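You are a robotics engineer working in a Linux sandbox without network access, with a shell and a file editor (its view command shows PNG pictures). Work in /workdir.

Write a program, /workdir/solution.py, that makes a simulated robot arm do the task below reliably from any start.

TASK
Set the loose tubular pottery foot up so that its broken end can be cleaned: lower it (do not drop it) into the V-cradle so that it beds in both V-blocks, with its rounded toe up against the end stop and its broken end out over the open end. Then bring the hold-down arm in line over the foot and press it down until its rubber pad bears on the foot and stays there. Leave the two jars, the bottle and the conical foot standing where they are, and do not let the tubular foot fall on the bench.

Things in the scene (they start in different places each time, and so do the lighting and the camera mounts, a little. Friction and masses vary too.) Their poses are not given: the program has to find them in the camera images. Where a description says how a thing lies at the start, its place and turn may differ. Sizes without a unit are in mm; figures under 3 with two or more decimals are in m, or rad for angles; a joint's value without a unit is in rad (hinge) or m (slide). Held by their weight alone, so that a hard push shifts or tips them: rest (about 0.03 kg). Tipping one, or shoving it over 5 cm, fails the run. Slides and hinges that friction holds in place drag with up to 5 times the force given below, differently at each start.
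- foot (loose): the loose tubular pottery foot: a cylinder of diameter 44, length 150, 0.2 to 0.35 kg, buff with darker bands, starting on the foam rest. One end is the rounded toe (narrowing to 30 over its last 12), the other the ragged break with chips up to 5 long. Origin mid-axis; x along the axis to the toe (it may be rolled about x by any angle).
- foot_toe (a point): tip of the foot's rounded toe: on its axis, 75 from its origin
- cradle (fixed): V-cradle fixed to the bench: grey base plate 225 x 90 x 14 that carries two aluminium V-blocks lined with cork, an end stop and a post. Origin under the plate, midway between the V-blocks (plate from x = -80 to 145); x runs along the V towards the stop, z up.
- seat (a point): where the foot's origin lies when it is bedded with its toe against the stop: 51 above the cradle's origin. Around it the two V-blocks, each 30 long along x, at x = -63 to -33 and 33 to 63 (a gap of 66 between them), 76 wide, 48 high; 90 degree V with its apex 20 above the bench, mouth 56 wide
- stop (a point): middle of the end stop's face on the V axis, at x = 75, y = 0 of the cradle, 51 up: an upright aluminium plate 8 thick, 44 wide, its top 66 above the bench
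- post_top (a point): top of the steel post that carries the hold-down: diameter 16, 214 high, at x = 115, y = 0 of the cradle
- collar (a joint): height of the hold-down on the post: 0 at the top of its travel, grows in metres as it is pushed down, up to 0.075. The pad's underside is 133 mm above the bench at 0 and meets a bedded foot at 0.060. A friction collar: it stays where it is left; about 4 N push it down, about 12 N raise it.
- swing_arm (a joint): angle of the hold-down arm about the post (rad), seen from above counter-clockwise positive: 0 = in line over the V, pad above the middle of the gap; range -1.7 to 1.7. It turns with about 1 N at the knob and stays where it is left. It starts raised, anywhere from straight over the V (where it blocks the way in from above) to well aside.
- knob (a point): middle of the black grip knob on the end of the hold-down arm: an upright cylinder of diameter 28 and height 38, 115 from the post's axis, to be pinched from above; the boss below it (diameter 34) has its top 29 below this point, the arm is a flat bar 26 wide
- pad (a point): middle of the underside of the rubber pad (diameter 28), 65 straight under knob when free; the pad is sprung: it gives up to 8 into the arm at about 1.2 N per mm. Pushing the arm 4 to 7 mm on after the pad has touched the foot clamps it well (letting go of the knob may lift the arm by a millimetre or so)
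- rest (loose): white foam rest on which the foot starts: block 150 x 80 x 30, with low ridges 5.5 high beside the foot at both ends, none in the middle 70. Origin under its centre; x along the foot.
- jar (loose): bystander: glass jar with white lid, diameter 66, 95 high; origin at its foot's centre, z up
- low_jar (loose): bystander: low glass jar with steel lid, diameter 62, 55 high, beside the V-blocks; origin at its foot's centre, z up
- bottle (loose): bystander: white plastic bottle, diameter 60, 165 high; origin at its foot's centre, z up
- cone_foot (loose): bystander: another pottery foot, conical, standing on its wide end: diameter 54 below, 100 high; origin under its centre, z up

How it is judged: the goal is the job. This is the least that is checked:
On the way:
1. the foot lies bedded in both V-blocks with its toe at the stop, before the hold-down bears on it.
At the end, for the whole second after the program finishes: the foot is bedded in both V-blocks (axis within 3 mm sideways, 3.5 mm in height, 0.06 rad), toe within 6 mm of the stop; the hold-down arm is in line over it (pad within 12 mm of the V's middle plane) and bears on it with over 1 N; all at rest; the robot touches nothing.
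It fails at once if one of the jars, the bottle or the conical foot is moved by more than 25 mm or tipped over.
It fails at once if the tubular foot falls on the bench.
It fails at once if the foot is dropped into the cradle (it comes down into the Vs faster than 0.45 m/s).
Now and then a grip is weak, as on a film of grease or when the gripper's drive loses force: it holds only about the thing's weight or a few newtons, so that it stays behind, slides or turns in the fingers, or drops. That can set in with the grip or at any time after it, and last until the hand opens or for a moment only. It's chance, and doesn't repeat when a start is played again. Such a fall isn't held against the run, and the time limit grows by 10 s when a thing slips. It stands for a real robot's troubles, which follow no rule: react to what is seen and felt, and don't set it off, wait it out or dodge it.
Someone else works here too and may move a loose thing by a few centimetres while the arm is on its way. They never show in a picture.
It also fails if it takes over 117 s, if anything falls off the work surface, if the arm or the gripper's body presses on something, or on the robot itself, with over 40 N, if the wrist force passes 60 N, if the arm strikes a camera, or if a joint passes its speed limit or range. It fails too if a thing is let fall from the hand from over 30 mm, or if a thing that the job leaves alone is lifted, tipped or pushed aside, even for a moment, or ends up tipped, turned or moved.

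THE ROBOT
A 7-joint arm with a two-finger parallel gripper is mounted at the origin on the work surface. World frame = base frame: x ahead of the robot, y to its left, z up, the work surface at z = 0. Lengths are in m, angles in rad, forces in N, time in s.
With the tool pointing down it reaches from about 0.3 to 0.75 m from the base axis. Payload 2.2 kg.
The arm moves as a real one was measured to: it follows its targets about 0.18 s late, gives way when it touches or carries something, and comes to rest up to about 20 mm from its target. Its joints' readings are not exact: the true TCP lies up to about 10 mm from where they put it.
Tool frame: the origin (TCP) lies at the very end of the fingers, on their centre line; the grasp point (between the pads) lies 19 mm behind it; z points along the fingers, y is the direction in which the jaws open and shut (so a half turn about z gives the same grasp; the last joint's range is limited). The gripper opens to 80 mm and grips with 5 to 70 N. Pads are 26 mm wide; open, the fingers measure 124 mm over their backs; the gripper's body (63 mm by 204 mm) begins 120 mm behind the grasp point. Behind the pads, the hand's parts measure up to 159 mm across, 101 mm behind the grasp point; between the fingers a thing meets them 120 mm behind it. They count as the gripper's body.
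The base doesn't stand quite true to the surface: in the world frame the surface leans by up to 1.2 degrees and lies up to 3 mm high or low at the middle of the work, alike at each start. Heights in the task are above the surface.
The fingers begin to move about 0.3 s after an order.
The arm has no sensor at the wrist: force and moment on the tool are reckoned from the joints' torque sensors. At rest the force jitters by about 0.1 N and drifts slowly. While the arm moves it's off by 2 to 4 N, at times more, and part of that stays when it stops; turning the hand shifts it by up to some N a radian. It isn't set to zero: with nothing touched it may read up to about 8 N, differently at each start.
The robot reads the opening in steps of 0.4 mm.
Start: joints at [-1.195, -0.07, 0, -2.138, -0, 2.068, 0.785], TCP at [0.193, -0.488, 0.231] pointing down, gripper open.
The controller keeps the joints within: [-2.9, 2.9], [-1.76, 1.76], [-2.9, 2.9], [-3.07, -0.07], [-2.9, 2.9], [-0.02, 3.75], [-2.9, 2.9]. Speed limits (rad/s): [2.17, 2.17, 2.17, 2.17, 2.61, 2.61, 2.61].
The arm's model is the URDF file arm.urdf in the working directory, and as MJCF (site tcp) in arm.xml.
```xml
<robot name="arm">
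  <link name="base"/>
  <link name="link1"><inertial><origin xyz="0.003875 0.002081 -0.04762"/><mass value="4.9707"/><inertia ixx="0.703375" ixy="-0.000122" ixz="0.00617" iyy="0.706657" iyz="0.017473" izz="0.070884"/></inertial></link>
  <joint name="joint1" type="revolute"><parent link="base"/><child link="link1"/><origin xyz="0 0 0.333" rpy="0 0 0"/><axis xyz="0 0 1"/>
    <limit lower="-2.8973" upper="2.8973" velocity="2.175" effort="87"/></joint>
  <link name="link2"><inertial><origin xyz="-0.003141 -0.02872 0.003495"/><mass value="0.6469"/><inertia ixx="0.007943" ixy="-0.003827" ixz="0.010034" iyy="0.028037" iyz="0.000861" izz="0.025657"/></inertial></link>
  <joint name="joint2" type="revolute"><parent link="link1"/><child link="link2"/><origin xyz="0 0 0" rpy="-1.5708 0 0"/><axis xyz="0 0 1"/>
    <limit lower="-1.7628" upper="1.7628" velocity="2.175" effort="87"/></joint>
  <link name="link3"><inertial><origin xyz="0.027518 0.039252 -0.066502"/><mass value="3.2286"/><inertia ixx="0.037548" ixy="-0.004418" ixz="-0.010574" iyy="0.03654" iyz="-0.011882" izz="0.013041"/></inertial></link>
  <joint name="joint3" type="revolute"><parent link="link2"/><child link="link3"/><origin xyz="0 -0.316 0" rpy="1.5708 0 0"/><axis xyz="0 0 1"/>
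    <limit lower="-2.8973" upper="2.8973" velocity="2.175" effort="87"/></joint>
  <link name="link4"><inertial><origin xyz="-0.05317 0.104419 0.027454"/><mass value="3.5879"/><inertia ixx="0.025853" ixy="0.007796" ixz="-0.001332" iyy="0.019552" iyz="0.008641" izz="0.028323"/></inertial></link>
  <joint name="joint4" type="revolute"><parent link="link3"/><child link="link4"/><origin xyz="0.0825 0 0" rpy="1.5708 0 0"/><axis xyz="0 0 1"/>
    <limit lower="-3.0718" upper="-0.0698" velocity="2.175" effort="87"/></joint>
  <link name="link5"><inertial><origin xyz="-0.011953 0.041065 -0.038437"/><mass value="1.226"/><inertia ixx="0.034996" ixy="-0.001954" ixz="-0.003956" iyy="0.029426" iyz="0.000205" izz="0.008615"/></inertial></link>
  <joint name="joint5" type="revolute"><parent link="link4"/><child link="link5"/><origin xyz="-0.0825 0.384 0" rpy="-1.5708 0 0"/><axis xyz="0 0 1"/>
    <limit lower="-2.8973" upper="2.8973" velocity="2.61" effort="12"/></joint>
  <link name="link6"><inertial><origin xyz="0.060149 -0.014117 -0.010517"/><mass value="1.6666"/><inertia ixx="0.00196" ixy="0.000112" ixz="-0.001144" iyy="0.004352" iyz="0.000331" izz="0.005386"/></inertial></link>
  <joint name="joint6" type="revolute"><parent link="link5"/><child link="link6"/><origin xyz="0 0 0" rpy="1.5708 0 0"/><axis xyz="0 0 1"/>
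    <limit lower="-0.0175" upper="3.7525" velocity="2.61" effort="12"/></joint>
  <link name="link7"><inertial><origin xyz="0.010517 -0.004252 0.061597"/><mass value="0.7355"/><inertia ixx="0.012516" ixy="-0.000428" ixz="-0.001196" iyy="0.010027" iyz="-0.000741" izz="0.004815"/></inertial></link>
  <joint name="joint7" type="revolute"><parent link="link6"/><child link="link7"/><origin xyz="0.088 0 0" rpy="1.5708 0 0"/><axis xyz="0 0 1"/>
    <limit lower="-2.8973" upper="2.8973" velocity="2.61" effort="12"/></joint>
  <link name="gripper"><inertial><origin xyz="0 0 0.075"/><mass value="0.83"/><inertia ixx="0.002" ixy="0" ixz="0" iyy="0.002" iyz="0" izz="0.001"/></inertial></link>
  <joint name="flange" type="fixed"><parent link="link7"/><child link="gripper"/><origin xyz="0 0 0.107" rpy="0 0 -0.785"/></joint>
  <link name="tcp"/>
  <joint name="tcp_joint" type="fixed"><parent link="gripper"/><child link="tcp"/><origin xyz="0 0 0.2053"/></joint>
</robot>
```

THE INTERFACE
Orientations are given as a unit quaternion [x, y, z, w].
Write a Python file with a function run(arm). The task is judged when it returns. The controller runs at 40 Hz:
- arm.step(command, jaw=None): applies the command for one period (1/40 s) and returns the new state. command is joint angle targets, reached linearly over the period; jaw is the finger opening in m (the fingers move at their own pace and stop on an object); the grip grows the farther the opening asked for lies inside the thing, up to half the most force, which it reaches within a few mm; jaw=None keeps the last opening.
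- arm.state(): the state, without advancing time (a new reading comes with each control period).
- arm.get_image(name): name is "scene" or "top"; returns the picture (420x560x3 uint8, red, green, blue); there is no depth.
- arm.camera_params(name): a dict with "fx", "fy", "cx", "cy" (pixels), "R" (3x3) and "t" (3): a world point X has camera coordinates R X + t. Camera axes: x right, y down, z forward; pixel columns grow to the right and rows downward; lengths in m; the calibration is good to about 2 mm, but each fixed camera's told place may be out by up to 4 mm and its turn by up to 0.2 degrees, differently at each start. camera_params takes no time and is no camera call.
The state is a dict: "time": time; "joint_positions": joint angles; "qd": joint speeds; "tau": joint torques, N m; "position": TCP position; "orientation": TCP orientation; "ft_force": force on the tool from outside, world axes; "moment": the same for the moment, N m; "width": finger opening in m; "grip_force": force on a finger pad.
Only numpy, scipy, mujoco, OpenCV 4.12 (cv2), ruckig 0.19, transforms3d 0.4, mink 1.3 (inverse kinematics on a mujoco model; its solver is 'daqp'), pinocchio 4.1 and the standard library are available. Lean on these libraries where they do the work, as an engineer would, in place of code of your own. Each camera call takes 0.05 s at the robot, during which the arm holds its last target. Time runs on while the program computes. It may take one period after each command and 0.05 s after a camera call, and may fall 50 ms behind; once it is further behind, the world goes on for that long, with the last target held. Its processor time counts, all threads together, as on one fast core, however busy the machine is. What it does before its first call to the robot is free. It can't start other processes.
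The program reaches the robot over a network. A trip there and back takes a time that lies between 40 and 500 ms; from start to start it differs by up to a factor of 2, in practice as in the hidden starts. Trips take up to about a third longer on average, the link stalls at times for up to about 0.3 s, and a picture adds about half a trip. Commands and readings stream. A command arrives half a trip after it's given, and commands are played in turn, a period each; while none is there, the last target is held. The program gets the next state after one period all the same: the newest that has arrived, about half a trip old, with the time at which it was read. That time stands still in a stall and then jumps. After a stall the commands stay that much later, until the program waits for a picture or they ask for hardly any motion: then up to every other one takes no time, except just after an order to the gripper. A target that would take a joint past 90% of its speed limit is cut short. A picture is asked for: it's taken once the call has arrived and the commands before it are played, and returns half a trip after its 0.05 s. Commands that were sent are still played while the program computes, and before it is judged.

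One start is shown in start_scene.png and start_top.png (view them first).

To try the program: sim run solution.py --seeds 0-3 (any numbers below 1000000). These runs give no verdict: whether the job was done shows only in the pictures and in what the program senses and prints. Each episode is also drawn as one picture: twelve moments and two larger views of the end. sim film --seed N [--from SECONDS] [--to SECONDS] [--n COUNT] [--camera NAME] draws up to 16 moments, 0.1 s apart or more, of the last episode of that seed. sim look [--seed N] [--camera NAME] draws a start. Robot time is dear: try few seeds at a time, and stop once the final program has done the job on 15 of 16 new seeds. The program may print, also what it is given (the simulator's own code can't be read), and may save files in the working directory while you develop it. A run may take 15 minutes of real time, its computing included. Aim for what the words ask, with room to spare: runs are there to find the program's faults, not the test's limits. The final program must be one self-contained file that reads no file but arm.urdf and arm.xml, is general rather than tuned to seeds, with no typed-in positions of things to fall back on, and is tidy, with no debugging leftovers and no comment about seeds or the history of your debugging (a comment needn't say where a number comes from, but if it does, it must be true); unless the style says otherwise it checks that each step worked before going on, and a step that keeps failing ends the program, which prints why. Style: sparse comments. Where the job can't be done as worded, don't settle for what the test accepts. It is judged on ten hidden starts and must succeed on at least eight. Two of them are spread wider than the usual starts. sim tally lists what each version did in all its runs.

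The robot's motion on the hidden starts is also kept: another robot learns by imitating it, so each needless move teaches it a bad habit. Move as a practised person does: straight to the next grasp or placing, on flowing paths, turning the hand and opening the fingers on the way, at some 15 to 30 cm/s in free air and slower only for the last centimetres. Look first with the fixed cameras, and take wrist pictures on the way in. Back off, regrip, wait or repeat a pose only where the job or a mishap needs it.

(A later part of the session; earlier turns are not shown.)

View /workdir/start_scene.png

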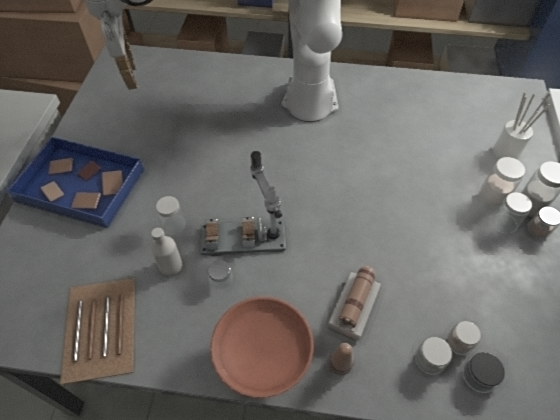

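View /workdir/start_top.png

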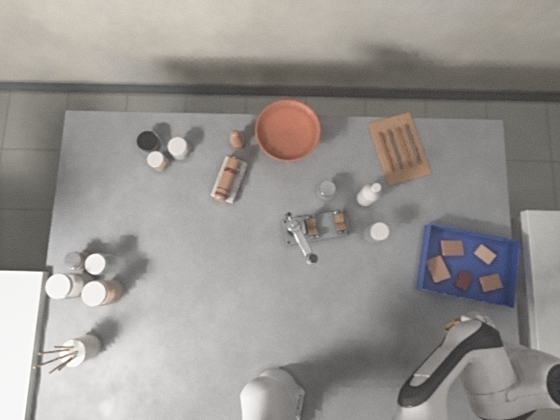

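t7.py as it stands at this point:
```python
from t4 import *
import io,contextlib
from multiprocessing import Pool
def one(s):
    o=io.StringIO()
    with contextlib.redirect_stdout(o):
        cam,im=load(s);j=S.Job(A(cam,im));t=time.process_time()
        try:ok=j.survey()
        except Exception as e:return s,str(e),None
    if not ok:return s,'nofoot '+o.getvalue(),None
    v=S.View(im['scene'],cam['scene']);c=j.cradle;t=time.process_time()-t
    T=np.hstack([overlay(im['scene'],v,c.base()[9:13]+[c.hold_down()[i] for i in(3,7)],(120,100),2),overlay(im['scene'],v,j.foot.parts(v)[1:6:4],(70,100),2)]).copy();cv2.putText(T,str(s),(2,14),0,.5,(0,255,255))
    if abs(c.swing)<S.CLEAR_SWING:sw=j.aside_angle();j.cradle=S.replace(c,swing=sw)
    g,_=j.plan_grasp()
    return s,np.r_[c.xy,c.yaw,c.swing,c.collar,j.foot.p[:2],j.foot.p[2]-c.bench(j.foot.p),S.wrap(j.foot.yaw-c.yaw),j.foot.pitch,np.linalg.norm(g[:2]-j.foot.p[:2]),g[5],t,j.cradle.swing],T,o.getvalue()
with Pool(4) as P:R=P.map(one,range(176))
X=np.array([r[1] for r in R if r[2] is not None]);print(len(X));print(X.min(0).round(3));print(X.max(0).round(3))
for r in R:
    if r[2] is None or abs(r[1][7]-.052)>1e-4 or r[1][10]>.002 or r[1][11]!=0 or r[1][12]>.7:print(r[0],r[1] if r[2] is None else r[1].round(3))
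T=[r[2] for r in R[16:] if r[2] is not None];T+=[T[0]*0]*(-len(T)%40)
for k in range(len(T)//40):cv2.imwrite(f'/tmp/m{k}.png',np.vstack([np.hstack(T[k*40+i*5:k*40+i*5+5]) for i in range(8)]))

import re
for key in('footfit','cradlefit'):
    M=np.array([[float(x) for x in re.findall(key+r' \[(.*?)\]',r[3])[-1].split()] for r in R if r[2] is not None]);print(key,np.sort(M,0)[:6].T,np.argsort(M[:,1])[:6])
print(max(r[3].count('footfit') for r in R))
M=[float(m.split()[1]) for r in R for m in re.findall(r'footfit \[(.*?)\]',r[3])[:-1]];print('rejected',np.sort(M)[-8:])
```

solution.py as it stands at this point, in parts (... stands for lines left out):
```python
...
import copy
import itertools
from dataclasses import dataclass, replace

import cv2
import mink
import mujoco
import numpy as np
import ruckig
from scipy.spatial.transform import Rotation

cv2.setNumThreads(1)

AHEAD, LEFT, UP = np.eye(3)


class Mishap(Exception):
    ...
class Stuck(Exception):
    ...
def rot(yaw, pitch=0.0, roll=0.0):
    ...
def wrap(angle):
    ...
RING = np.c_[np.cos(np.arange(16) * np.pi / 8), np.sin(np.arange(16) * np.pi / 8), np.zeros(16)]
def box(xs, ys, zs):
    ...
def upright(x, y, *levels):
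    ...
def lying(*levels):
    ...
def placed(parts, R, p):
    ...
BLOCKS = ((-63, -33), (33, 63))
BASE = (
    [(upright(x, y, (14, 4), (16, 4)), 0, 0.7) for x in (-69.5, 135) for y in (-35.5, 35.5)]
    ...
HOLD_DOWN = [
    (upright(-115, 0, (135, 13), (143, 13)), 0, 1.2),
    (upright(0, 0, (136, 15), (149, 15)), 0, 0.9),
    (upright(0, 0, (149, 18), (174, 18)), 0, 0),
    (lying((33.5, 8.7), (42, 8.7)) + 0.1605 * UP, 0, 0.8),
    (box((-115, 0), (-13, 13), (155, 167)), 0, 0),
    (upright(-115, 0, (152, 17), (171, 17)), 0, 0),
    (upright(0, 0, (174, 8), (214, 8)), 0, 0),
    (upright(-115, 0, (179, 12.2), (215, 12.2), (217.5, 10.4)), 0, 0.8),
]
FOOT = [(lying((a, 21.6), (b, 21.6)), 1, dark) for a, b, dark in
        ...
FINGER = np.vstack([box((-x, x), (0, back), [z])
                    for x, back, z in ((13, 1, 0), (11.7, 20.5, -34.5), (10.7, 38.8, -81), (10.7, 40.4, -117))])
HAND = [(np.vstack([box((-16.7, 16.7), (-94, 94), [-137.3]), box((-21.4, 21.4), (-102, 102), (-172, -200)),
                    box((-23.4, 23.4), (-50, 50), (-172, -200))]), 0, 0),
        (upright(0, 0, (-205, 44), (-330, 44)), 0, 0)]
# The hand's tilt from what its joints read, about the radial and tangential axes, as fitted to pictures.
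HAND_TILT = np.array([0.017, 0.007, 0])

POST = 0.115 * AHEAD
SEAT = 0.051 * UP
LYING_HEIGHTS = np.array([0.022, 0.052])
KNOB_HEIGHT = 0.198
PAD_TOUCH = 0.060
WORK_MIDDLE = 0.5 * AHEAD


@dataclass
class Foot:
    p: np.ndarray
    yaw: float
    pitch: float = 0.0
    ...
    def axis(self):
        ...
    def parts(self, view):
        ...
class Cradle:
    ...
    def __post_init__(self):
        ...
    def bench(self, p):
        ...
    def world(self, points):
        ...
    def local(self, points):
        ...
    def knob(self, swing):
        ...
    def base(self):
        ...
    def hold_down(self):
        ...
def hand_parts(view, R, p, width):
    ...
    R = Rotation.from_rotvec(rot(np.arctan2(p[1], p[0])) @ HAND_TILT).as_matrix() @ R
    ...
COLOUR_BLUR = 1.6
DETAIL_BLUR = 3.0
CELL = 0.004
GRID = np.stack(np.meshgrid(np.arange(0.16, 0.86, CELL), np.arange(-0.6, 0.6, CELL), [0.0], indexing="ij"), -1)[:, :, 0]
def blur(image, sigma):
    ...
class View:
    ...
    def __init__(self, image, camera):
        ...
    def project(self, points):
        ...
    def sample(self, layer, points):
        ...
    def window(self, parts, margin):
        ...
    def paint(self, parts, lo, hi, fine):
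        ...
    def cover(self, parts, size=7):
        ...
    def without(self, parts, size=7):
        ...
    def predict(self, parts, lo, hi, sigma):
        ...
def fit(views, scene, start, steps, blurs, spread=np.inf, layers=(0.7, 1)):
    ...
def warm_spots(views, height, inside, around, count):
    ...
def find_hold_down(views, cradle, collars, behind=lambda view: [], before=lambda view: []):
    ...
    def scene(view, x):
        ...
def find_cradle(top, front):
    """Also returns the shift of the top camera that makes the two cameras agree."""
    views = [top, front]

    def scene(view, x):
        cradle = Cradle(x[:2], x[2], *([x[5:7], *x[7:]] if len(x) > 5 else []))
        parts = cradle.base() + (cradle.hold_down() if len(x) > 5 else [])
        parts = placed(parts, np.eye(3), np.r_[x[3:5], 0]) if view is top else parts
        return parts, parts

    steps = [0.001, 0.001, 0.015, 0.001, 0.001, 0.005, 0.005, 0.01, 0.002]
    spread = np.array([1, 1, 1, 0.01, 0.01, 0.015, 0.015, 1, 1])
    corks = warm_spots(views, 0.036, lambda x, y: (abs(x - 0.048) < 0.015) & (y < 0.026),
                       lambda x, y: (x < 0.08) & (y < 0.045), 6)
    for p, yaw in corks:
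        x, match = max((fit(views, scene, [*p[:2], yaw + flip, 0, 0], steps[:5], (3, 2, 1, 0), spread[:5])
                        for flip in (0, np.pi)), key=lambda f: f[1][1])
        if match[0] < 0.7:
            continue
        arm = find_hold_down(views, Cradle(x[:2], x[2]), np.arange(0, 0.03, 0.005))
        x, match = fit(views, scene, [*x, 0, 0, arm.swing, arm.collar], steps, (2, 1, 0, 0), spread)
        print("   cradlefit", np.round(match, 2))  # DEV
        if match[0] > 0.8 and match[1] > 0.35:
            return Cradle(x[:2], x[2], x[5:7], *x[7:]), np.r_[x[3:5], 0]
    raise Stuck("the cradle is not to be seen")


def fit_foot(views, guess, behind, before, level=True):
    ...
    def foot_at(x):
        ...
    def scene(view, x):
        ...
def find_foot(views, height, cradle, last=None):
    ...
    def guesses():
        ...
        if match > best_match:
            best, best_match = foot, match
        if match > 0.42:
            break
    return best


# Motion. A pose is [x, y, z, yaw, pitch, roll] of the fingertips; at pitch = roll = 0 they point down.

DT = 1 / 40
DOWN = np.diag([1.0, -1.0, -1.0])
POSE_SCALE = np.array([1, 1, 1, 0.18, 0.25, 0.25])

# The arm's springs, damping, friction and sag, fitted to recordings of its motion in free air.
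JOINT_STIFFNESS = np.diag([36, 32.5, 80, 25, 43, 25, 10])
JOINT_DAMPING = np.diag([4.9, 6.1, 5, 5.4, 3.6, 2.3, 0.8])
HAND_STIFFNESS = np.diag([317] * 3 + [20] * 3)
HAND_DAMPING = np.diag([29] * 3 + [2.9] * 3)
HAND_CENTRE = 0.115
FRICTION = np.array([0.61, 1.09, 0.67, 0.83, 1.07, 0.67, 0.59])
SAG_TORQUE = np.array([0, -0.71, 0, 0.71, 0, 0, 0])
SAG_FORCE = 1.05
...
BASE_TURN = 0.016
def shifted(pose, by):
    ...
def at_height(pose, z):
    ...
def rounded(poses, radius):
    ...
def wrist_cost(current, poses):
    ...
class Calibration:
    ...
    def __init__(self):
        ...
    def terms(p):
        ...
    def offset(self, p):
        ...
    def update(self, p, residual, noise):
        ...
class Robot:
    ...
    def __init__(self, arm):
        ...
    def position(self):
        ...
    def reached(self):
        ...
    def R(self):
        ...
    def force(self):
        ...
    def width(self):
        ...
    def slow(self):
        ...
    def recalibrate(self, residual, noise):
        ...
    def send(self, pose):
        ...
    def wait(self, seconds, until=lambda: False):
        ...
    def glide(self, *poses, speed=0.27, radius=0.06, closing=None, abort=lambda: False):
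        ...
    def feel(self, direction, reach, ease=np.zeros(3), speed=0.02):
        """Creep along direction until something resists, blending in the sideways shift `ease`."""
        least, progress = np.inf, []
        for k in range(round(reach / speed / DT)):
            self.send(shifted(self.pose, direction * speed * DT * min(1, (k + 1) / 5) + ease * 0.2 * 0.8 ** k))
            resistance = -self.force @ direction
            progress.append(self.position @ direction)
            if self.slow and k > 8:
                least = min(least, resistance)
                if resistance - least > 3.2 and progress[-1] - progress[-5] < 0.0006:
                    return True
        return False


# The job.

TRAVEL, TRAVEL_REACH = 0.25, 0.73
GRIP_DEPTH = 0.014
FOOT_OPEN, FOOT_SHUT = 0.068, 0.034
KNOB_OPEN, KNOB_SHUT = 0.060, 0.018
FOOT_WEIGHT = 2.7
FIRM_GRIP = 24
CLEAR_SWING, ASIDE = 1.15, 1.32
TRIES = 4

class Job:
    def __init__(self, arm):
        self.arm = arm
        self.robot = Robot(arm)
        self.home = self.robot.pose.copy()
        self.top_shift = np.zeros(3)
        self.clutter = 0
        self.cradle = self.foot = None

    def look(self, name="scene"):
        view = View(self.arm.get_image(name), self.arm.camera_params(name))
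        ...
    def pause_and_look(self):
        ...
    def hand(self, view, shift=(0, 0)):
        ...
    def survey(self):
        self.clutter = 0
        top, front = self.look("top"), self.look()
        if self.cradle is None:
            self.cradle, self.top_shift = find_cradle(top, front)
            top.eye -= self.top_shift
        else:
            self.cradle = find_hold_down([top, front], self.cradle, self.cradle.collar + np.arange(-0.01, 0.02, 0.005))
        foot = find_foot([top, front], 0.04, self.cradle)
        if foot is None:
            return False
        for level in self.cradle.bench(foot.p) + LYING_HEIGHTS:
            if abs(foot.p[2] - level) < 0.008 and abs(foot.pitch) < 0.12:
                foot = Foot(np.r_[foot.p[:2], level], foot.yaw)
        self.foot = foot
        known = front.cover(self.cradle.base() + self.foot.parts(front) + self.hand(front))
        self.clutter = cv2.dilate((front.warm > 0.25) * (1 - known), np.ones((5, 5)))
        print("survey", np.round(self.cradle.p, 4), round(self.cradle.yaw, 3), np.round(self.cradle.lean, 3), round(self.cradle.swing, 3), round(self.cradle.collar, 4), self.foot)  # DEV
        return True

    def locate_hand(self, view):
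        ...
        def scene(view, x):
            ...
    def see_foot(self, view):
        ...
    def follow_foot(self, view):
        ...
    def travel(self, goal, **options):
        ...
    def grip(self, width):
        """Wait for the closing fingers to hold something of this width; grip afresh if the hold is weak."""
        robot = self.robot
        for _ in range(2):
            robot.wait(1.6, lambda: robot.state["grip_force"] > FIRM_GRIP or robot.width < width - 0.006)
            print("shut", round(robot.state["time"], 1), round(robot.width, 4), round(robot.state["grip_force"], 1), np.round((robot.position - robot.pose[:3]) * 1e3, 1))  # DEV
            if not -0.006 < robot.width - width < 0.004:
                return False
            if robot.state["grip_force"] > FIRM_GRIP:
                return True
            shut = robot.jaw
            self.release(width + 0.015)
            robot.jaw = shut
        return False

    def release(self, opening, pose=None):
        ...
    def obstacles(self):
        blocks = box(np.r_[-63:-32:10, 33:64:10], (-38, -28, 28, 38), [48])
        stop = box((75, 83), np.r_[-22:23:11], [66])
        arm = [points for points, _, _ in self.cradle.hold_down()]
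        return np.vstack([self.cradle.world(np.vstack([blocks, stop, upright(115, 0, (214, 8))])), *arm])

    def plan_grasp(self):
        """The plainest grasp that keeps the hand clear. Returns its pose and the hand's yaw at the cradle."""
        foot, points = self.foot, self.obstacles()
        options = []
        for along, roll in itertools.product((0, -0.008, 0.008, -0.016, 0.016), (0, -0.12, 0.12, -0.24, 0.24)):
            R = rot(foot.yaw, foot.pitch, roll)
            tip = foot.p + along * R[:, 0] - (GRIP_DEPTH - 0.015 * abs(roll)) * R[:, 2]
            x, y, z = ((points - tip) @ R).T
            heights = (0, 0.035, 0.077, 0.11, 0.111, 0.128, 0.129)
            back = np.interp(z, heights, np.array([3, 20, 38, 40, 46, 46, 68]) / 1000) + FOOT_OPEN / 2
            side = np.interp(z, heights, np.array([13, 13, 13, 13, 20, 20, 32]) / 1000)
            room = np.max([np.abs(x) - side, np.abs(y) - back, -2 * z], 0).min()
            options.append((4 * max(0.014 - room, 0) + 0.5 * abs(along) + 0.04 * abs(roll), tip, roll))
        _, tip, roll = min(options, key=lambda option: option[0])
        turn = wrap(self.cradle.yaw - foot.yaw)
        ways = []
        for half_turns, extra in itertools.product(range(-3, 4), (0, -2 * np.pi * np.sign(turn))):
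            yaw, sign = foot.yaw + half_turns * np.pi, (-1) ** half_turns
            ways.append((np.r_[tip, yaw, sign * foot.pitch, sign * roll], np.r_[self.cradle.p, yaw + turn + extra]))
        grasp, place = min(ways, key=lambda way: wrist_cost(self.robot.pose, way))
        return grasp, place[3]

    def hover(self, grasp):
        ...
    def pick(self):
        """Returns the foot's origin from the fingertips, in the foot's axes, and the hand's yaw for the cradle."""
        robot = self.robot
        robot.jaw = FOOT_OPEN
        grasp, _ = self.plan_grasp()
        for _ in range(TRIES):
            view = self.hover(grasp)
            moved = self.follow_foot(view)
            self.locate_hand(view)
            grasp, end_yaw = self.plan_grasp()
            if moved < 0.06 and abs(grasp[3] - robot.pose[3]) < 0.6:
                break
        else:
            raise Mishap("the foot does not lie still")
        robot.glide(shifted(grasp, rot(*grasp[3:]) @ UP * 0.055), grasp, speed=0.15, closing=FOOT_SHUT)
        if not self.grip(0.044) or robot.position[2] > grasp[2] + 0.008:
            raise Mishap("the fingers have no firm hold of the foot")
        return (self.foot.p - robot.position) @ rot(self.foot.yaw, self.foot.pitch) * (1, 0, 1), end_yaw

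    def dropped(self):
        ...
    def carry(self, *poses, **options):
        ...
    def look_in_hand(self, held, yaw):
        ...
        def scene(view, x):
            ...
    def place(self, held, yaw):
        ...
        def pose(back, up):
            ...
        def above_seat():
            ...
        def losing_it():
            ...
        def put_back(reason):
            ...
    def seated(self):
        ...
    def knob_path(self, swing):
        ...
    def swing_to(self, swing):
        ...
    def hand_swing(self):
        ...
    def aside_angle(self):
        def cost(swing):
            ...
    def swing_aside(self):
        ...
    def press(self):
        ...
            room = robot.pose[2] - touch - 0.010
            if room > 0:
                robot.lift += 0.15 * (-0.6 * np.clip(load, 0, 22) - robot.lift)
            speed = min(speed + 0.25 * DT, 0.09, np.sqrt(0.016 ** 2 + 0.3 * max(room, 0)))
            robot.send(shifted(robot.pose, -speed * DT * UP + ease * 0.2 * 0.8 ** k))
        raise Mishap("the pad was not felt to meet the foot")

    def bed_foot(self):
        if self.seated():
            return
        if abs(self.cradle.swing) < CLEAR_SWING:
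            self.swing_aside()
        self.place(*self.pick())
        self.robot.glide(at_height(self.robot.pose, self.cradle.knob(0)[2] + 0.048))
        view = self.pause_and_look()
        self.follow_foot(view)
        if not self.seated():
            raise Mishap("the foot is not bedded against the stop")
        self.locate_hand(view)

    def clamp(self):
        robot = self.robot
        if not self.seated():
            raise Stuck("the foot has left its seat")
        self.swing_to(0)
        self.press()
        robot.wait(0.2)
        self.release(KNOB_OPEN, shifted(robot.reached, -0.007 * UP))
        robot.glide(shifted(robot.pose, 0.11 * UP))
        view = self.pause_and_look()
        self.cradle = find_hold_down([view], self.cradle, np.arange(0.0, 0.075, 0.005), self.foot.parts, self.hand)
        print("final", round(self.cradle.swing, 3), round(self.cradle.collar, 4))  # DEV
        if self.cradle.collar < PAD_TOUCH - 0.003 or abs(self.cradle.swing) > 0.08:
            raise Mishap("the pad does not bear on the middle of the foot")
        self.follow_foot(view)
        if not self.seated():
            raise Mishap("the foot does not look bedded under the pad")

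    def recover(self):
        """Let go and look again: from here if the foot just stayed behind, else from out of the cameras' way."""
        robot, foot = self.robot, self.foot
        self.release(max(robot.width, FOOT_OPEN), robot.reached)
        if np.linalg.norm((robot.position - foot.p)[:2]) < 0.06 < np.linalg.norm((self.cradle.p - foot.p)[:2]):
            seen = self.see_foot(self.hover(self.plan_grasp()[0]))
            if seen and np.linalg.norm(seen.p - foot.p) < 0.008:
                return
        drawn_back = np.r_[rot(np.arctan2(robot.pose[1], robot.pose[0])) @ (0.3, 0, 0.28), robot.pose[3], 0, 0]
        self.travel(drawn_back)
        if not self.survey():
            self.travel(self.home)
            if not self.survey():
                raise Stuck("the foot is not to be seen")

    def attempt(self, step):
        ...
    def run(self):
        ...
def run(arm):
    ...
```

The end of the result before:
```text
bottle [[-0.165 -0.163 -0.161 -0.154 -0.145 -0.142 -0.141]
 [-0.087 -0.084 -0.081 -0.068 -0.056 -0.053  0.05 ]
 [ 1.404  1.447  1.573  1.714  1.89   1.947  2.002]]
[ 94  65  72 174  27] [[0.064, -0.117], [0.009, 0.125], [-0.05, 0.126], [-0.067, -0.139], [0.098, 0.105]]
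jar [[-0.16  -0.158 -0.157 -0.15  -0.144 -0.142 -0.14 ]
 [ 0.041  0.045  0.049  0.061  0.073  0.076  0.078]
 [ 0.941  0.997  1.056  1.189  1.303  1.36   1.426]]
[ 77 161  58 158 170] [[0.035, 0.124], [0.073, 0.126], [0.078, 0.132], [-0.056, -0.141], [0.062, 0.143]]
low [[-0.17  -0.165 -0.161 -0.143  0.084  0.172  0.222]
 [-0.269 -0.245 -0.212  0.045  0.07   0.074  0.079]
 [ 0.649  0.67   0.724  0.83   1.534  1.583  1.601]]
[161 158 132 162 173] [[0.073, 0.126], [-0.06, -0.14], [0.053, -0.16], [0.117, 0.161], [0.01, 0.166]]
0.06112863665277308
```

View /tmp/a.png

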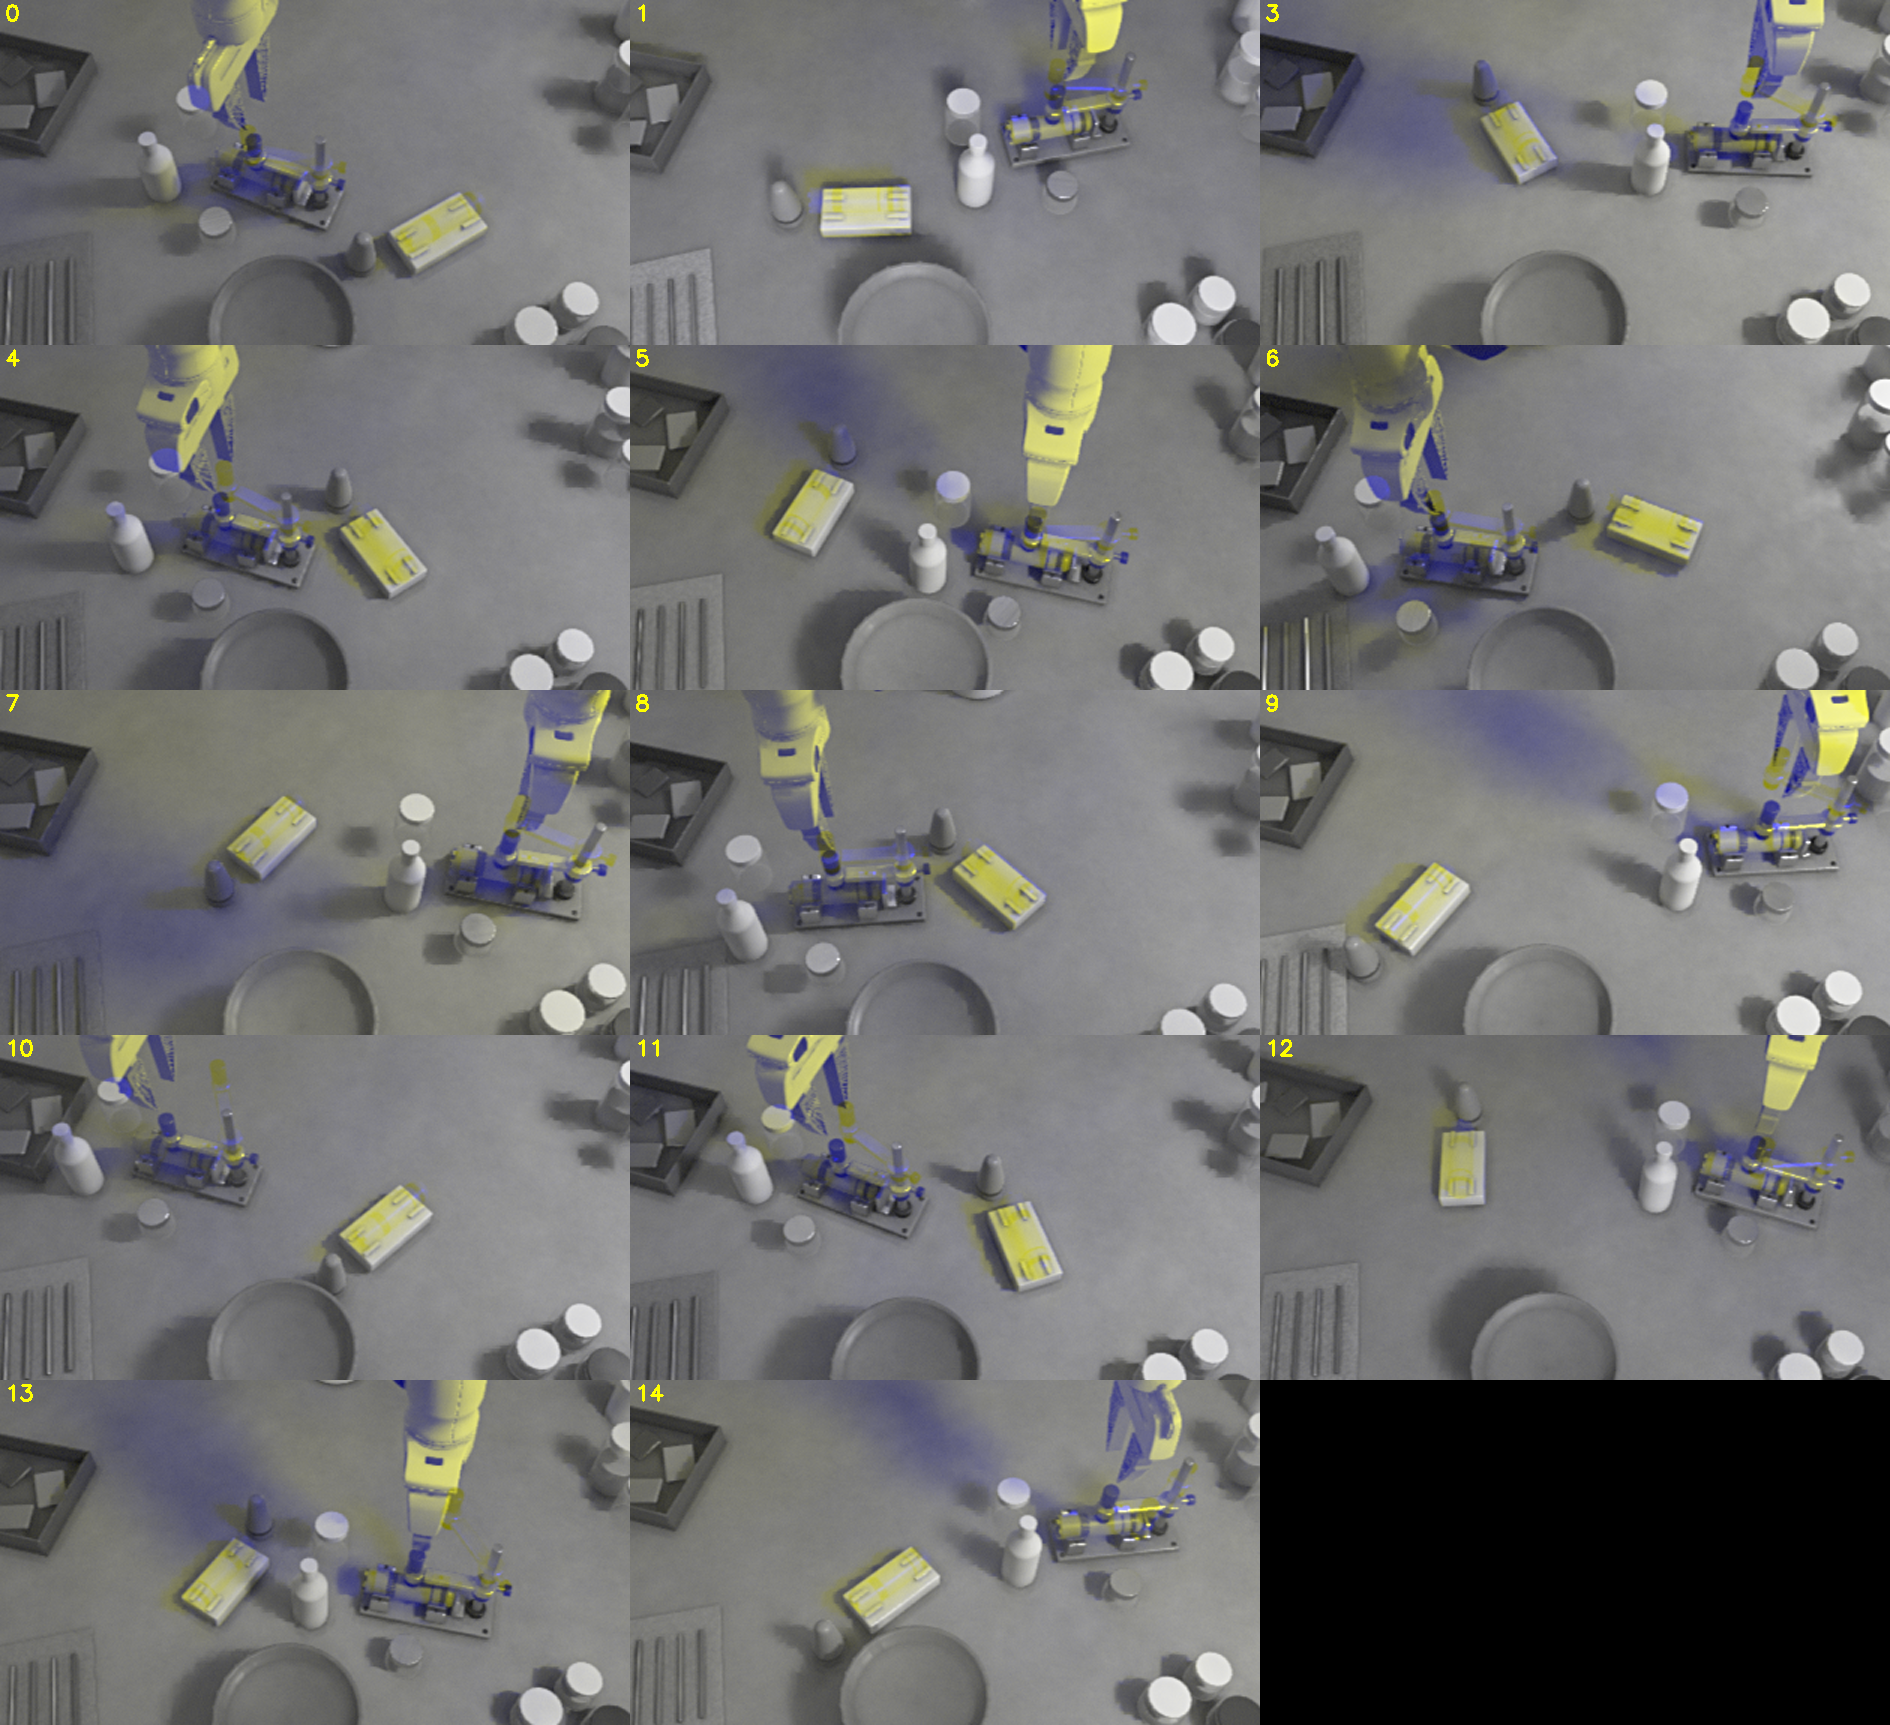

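```bash
cd /workdir; python - <<'E'
s=open('solution.py').read()
def rep(a,b):
    global s
    assert s.count(a)==1,a
    s=s.replace(a,b)
def between(a,b,new):
    global s
    i=s.index(a);j=s.index(b,i) if b else len(s)
    s=s[:i]+new+s[j:]
rep("POST = 0.115","""# The bottle and the tall jar: their outlining circles as (height, radius), and the least match that counts.
STANDING = ((((165, 15), (115, 30), (0, 30)), 0.27), (((95, 33),), 0.44))

POST = 0.115""")
rep("# Motion. A pose",'''def find_standing(views, near):
    """Points on the rims of the tall bystanders that stand near a place."""
    u, v = np.meshgrid(*[np.arange(-50, 51) * CELL] * 2, indexing="ij")
    patch = np.dstack([near[0] + u, near[1] + v, 0 * u])
    offsets = (u + 1j * v)[38:63, 38:63]
    rims = []
    for circles, least in STANDING:
        score = 0
        for view, (height, radius) in itertools.product(views, circles):
            image = view.sample(view.dark, patch + height / 1000 * UP)
            slope = cv2.Sobel(image, -1, 0, 1) + 1j * cv2.Sobel(image, -1, 1, 0)
            ring = np.exp(-((np.abs(offsets) - radius / 1000) / 0.003) ** 2)
            radial = ring / ring.sum() * np.exp(-2j * np.angle(offsets))
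            score = score + fftconvolve((slope / (np.abs(slope) + 0.15)) ** 2, radial, "same").real
        if score.max() > least * len(views) * len(circles):
            rims.append(upright(0, 0, *circles) + patch.reshape(-1, 3)[score.argmax()])
    return rims


# Motion. A pose''')
rep("from scipy.spatial","from scipy.signal import fftconvolve\nfrom scipy.spatial")
rep("        self.foot = foot\n        known","        self.foot = foot\n        self.standing = find_standing([top, front], foot.p)\n        known")
rep("(214, 8))])), *arm])","(214, 8))])), *arm, *self.standing])")
rep("        self.cradle = self.foot = None\n","        self.cradle = self.foot = None\n        self.standing = []\n        self.opening = FOOT_OPEN\n")
rep("self.cradle.collar + np.arange(-0.01, 0.02, 0.005))","ALL_COLLARS)")
rep("np.arange(0.0, 0.075, 0.005), self.foot","ALL_COLLARS, self.foot")
rep("np.arange(0, 0.03, 0.005))","ALL_COLLARS[:7])")
rep("PAD_TOUCH = 0.060\n","PAD_TOUCH = 0.060\nALL_COLLARS = np.arange(0, 0.075, 0.005)\n")
rep("(y < 0.045), 6)","(y < 0.045), 10)")
rep("match[0] > 0.8 and match[1] > 0.35","match[0] > 0.75 and match[1] > 0.3")
rep("/ 1000) + FOOT_OPEN / 2","/ 1000) + self.opening / 2")
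rep("FOOT_OPEN, FOOT_SHUT = 0.068, 0.034","FOOT_OPEN, FOOT_NARROW, FOOT_TIGHT, FOOT_SHUT = 0.068, 0.057, 0.049, 0.034")
rep("        robot.jaw = FOOT_OPEN\n        grasp","        robot.jaw = self.opening\n        grasp")
between("        robot.glide(shifted(grasp, rot(*grasp[3:]) @ UP * 0.055)","        return (self.foot.p - robot",'''        above = shifted(grasp, rot(*grasp[3:]) @ UP * 0.055)
        if self.opening == FOOT_OPEN:
            robot.glide(above, grasp, speed=0.15, closing=FOOT_SHUT)
        else:
            robot.glide(above, grasp, speed=0.06)
            if not robot.wait(1.0, lambda: robot.position[2] < grasp[2] + 0.004):
                self.opening = FOOT_TIGHT
                raise Mishap("a finger is stopped short beside the foot")
            robot.jaw = FOOT_SHUT
        if not self.grip(0.044) or robot.position[2] > grasp[2] + 0.008:
            raise Mishap("the fingers have no firm hold of the foot")
''')
rep('''            robot.wait(1.6, lambda: robot.state["grip_force"] > FIRM_GRIP or robot.width < width - 0.006)
''','''            robot.wait(2.2, lambda: robot.width < width + 0.003)
            robot.wait(0.6, lambda: robot.state["grip_force"] > FIRM_GRIP or robot.width < width - 0.006)
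''')
rep("if resistance - least > 3.2 and","if k > 22 and resistance - least > 3.2 and")
rep('''        self.robot.glide(at_height(self.robot.pose, self.cradle.knob(0)[2] + 0.048))
''','''        here, knob = self.robot.pose, self.knob_path(0)[0]
        self.robot.glide(at_height(here, 0.12), np.r_[here[:2], knob[2] + 0.062, (here[3] + knob[3]) / 2, 0, 0])
''')
rep('''            raise Stuck("the foot has left its seat")
''','''            raise Stuck("the foot has left its seat")
        if self.clamped():
            return
''')
rep("        if self.cradle.collar < PAD_TOUCH - 0.003 or abs(self.cradle.swing) > 0.08:\n","        if not self.clamped():\n")
rep("    def bed_foot(self)",'''    def clamped(self):
        return self.cradle.collar > PAD_TOUCH - 0.003 and abs(self.cradle.swing) < 0.08

    def bed_foot(self)''')
rep("self.release(max(robot.width, FOOT_OPEN), robot.reached)","self.release(max(robot.width, self.opening), robot.reached)")
rep("        drawn_back = np.r_","        self.opening = min(self.opening, FOOT_NARROW)\n        drawn_back = np.r_")
open('solution.py','w').write(s)
t=open('t7.py').read().replace("j.cradle.swing],T,o","j.cradle.swing],T,o").replace("    g,_=j.plan_grasp()","    g,_=j.plan_grasp()\n    for r in j.standing:\n        q=c.local(r.mean(0))\n        if not(-.175<q[0]<-.13 and .035<abs(q[1])<.095):print('odd',s,len(r),q.round(3),np.linalg.norm((r.mean(0)-j.foot.p)[:2]).round(3))")
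open('t7.py','w').write(t)
E
OMP_NUM_THREADS=1 python t7.py
cat > inj.py <<'E'
import sys
F={
'bench':'''
_pl=Job.place;n=[0]
def place(self,held,yaw):
    if n[0]:return _pl(self,held,yaw)
    n[0]=1;r=self.robot;p=r.pose.copy();side=rot(self.foot.yaw)[:,1];side=side*-np.sign(side@(self.cradle.p-self.foot.p));r.lift=2.7
    q=shifted(p,side*.073);r.glide(shifted(p,.05*UP),shifted(q,.05*UP),shifted(q,-.018*UP),speed=.1);r.feel(-UP,.025);self.release(.05,r.reached);r.glide(shifted(r.pose,.1*UP))
    raise Mishap("TEST on bench")
Job.place=place
''',
'offcentre':'''
_pg=Job.plan_grasp;_pk=Job.pick;n=[0]
def pg(self):
    g,y=_pg(self);return (shifted(g,-self.foot.axis*.024) if n[0]==0 else g),y
def pk(self):
    h,y=_pk(self)
    if n[0]==0:h=h*[0,1,1];self.foot.p=self.foot.p-self.foot.axis*.024
    n[0]=1;return h,y
Job.plan_grasp=pg;Job.pick=pk
''',
'short':'''
_f=Robot.feel;n=[0]
def f(self,d,reach,*a):
    n[0]+=1
    if n[0]==1:self.glide(shifted(self.pose,-d*.006));self.wait(.5);return True
    return _f(self,d,reach,*a)
Robot.feel=f
_s0=Job.survey;m=[0]
def sv(self):
    ok=_s0(self)
    if not m[0]:self.foot=Foot(self.foot.p+[.025,.03,0],self.foot.yaw+.25)
    m[0]=1;return ok
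Job.survey=sv
''',
'tilt':'''
_pg=Job.plan_grasp
def pg(self):
    g,y=_pg(self);g[4]+=TILT*np.sign(np.cos(g[3]-self.foot.yaw));return g,y
Job.plan_grasp=pg
''',
'press':'''
_pr=Job.press;n=[0]
def pr(self):
    n[0]+=1
    if n[0]>1:return _pr(self)
    self.robot.glide(shifted(self.robot.pose,-(.058-self.cradle.collar)*UP),speed=.05)
Job.press=pr
_r=Job.run
def rr(self):
    _r(self);self.swing_to(self.cradle.swing+.001);r=self.robot;r.wait(.6);f0=r.force[2];z0=r.position[2];out=[]
    for k in range(400):
        r.lift-=.12;r.send(r.pose)
        if k%8==0:out.append((round((z0-r.position[2])*1e3,1),round(r.force[2]-f0,1)))
        if r.force[2]-f0>30:break
    print(out);self.release(.06,shifted(r.reached,-.007*UP));r.glide(shifted(r.pose,.1*UP))
Job.run=rr
'''}
open('dev.py','w').write(open('solution.py').read()+'\nTILT='+(sys.argv[2] if len(sys.argv)>2 else '0')+F[sys.argv[1]]+open('devtail.py').read())
E
cat > goi.sh <<'E'
#!/bin/bash
cd /workdir; python inj.py $2 $3; sim run dev.py --seeds $1 > /tmp/out.txt; grep -v -e footfit -e cradlefit -e ' log ' /tmp/out.txt
awk '/^seed [0-9]+:/{s=$2; sub(":","",s)} /^ *log /{system("mv logs/r_"$2".pkl logs/seed"s".pkl")}' /tmp/out.txt
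E
chmod +x goi.sh; ./goi.sh 53 short; ./goi.sh 164 press; ./goi.sh 92 offcentre
```

```text
176
[ 0.427 -0.275  1.271 -1.397 -0.001  0.421 -0.339  0.052 -2.269  0.     0.    -0.12   0.49  -1.397]
[0.648 0.323 1.863 0.899 0.025 0.695 0.302 0.052 1.956 0.    0.001 0.    1.218 1.32 ]
92 [ 0.46   0.323  1.467  0.783  0.021  0.433 -0.339  0.052 -2.269  0.     0.     0.     0.826  1.32 ]
100 [ 0.512 -0.065  1.293  0.036  0.003  0.488  0.193  0.052  1.822  0.     0.    -0.     1.218  1.32 ]
151 [ 0.574  0.109  1.671  0.638  0.016  0.649 -0.25   0.052  1.654  0.     0.    -0.     0.711  1.32 ]
164 [ 0.475 -0.08   1.364 -0.354 -0.     0.518  0.142  0.052 -1.727  0.     0.001 -0.12   0.625 -1.32 ]
165 [ 0.586 -0.221  1.831 -0.37   0.003  0.662  0.179  0.052  1.341  0.     0.    -0.     0.812 -1.32 ]
footfit [[0.97 0.97 0.98 0.98 0.98 0.98]
 [0.53 0.54 0.54 0.54 0.54 0.54]] [149  41 111 104 139 174]
cradlefit [[0.85 0.88 0.91 0.92 0.93 0.93]
 [0.42 0.44 0.44 0.45 0.45 0.46]] [157  65 160  22 135  63]
10
rejected [0.09 0.09 0.11 0.12 0.13 0.16 0.26 0.29]
seed 53: ran (55.38 s, 2.26 s of it while the program computed)
  peaks (forces smoothed over 0.04 s; joint_speed as a share of its limit): {'wrist_N': 16.11, 'joint_speed': 0.61}
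  printed:
    survey [0.5862 0.2249 0.0003] 1.827 [-0.01  -0.003] -1.155 0.0084 Foot(p=array([ 0.6624, -0.0956,  0.054 ]), yaw=2.0197806928854547, pitch=0.0)
    seated [-307.   -24.7    0.8] 0.442
    5.5 s: the foot is not where it was
    survey [0.5862 0.2249 0.0003] 1.827 [-0.01  -0.003] -1.155 0.0084 Foot(p=array([ 0.6624, -0.0956,  0.054 ]), yaw=2.0190432627169934, pitch=0.0)
    seated [-329.7    7.2    1. ] 0.192
    foot Foot(p=array([ 0.6607, -0.0962,  0.054 ]), yaw=2.018109455058778, pitch=0.0) 1.8
    hand 14.4 [-3.  15.9] [-4.6  5.3] [0.94 0.  ]
    shut 17.2 0.0412 35.0 [ 0.6  0.4 -2.5]
    in hand [-0.1  0.  16.5] [ 4.3 -1.9 16.5 -0. ] [0.99 0.41]
    stop True 22.7 [-12.5  -0.1  53.4]
    bed True 23.6 [-7.8  1.  49.2]
    foot Foot(p=array([0.5896, 0.214 , 0.0513]), yaw=1.8171156514930928, pitch=0.0) 11.7
    seated [-11.7  -1.   -0.1] -0.01
    26.8 s: the foot is not bedded against the stop
    survey [0.5862 0.2249 0.0003] 1.827 [-0.01  -0.003] -1.154 0.0084 Foot(p=array([0.5895, 0.2137, 0.0523]), yaw=1.825600666450882, pitch=0.0)
    seated [-11.9  -0.9   1. ] -0.002
    foot Foot(p=array([0.5899, 0.214 , 0.0523]), yaw=1.81968724089379, pitch=0.0) 0.5
    hand 33.2 [-5.1 13.3] [3.6 0.5] [0.97 0.  ]
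    shut 36.0 0.0412 35.0 [-3.1 -0.2 -4.3]
    in hand [-8.6 -0.  18.3] [-5.8 -1.5 18.3 -0. ] [0.99 0.47]
    stop True 39.5 [ 2.2  0.1 55.5]
    bed True 40.2 [ 2.1  0.3 52. ]
    foot Foot(p=array([0.5866, 0.2245, 0.0513]), yaw=1.8161101482766453, pitch=0.0) 1.1
    seated [-0.7 -0.8 -0. ] -0.011
    hand 43.4 [-8.6 12.4] [-2.3 -0.5] [0.96 0.  ]
    seated [-0.7 -0.8 -0. ] -0.011
    shut 46.1 0.0253 34.9 [ 1.5  1.  -2.9]
    in line [  5.5   0.4 173. ]
    press 51.0 2.4 9.2 13.2 [  5.1  -0.9 118.9]
    final 0.023 0.0634
    foot Foot(p=array([0.5871, 0.2241, 0.0513]), yaw=1.8221818692248835, pitch=0.0) 0.7
    seated [-1.3 -1.2 -0. ] -0.005
seed 53 drawn, picture: /workdir/pics/film_38_53.png
1 run
seed 164: ran (55.81 s, 1.01 s of it while the program computed)
  peaks (forces smoothed over 0.04 s; joint_speed as a share of its limit): {'wrist_N': 31.99, 'joint_speed': 0.7}
  printed:
    survey [ 0.474  -0.0842  0.0009] 1.367 [-0.005 -0.012] -0.356 0.0 Foot(p=array([0.5164, 0.1388, 0.0504]), yaw=5.922202252078105, pitch=0.0)
    seated [226.4   3.3   1. ] -1.728
    hand 4.9 [-4.3  6.3] [-5.3 -0.6] [0.99 0.  ]
    shut 6.5 0.0253 34.9 [-0.4  1.6 -2.1]
    aside 8.9 -1.309
    foot Foot(p=array([0.5168, 0.139 , 0.0504]), yaw=5.9220174662370155, pitch=0.0) 0.4
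    hand 11.6 [-7.5  3.3] [-0.1 -3.6] [0.96 0.  ]
    shut 13.4 0.0412 35.0 [ 0.2  1.9 -1.8]
    in hand [ 0.5 -0.  13.9] [-5.4 -0.3 13.9 -0. ] [0.99 0.75]
    stop True 19.0 [-1.3  0.1 56.5]
    bed True 20.1 [-0.6  1.4 50.9]
    foot Foot(p=array([ 0.474 , -0.0843,  0.0519]), yaw=1.3473205600250178, pitch=0.0) 0.7
    seated [-0.7 -0.4 -0. ] -0.02
    hand 23.2 [0.2 6.8] [4.5 0.8] [0.98 0.  ]
    seated [-0.7 -0.4 -0. ] -0.02
    shut 25.7 0.0257 35.2 [-0.2  3.  -2.4]
    final -0.019 0.0427
    31.5 s: the pad does not bear on the middle of the foot
    survey [ 0.474  -0.0842  0.0009] 1.367 [-0.005 -0.012] -0.014 0.0424 Foot(p=array([ 0.4753, -0.0849,  0.0529]), yaw=1.3719132350676768, pitch=0.0)
    seated [-1.  -1.7  1. ] 0.005
    shut 37.4 0.0253 32.0 [ 0.3  2.6 -1.2]
    in line [  2.6   2.1 140.3]
    press 40.2 1.8 6.1 10.2 [  2.4   0.6 120.8]
    final -0.012 0.0621
    foot Foot(p=array([ 0.4747, -0.085 ,  0.0529]), yaw=1.362400224423772, pitch=0.0) 0.5
    seated [-1.2 -1.2  1. ] -0.004
    shut 44.8 0.0253 34.9 [ 1.1  2.6 -0.9]
    [(-0.0, -0.0), (-0.0, 0.0), (-0.0, 0.1), (0.1, 0.5), (0.2, 1.5), (0.4, 2.6), (0.6, 3.6), (0.7, 4.4), (1.0, 5.4), (1.1, 6.3), (1.3, 7.2), (1.5, 8.1), (1.7, 8.7), (2.0, 9.8), (2.0, 10.1), (2.3, 11.0), (2.5, 12.1), (2.7, 12.7), (3.0, 13.6), (3.7, 14.5), (4.3, 15.6), (4.8, 16.7), (5.5, 17.5), (6.0, 18.3), (6.4, 19.8), (6.4, 20.7), (6.5, 21.6), (6.5, 22.9), (6.6, 23.8), (6.7, 24.6), (6.7, 25.5), (6.8, 27.1), (6.9, 28.2), (6.9, 29.2)]
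seed 164 drawn, picture: /workdir/pics/film_39_164.png
1 run
seed 92: ran (51.57 s, 1.08 s of it while the program computed)
  peaks (forces smoothed over 0.04 s; joint_speed as a share of its limit): {'wrist_N': 15.45, 'joint_speed': 0.55}
  printed:
    survey [ 0.4535  0.3277 -0.0036] 1.467 [-0.01  -0.009] 0.785 0.0213 Foot(p=array([ 0.4273, -0.3357,  0.0545]), yaw=5.469745173480838, pitch=0.0)
    seated [-663.   -43.4    1. ] -2.28
    hand 6.0 [-16.5  13.9] [-10.8   5.3] [0.97 0.  ]
    shut 7.5 0.0253 35.0 [ 1.2 -0.4 -3.6]
    aside 9.3 1.303
    foot Foot(p=array([ 0.4269, -0.3376,  0.0545]), yaw=5.467765019657045, pitch=0.0) 1.9
    hand 14.0 [-6.1  8.7] [-7.2 -4.3] [0.99 0.  ]
    shut 15.7 0.0412 35.0 [ 1.7  1.6 -1.2]
    in hand [ 0.  -0.  15.2] [22.7  1.5 15.2 -0. ] [0.99 0.62]
    25.6 s: the foot is held too far from its middle
    seated [-649.3  -25.1    1.3] -2.282
    foot Foot(p=array([ 0.4102, -0.3205,  0.0545]), yaw=5.4362740112067085, pitch=0.0) 0.5
    hand 28.2 [-4.8  9.5] [0.6 0.4] [0.99 0.  ]
    shut 29.9 0.0412 35.1 [ 1.6  1.  -1.3]
    in hand [-0.3 -0.  15.3] [-2.6 -2.4 15.3 -0. ] [0.98 0.62]
    stop True 36.9 [-0.9  0.4 57.7]
    bed True 37.7 [-0.7  0.7 51.1]
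    foot Foot(p=array([0.4525, 0.3267, 0.0474]), yaw=1.451174113555246, pitch=0.0) 1.6
    seated [-1.6  0.4 -0. ] -0.015
    hand 40.5 [-16.5  12.8] [-0.3  1.6] [0.97 0.  ]
    seated [-1.6  0.4 -0. ] -0.015
    shut 42.9 0.0253 35.0 [ 1.1  0.  -3.7]
    in line [ -2.4  -4.5 160.6]
    press 47.5 2.8 7.8 11.6 [ -2.8  -1.8 119.2]
    final 0.047 0.0623
    foot Foot(p=array([0.4523, 0.3262, 0.0474]), yaw=1.4631471015730322, pitch=0.0) 0.5
    seated [-2.   0.5 -0. ] -0.004
seed 92 drawn, picture: /workdir/pics/film_40_92.png
1 run
```

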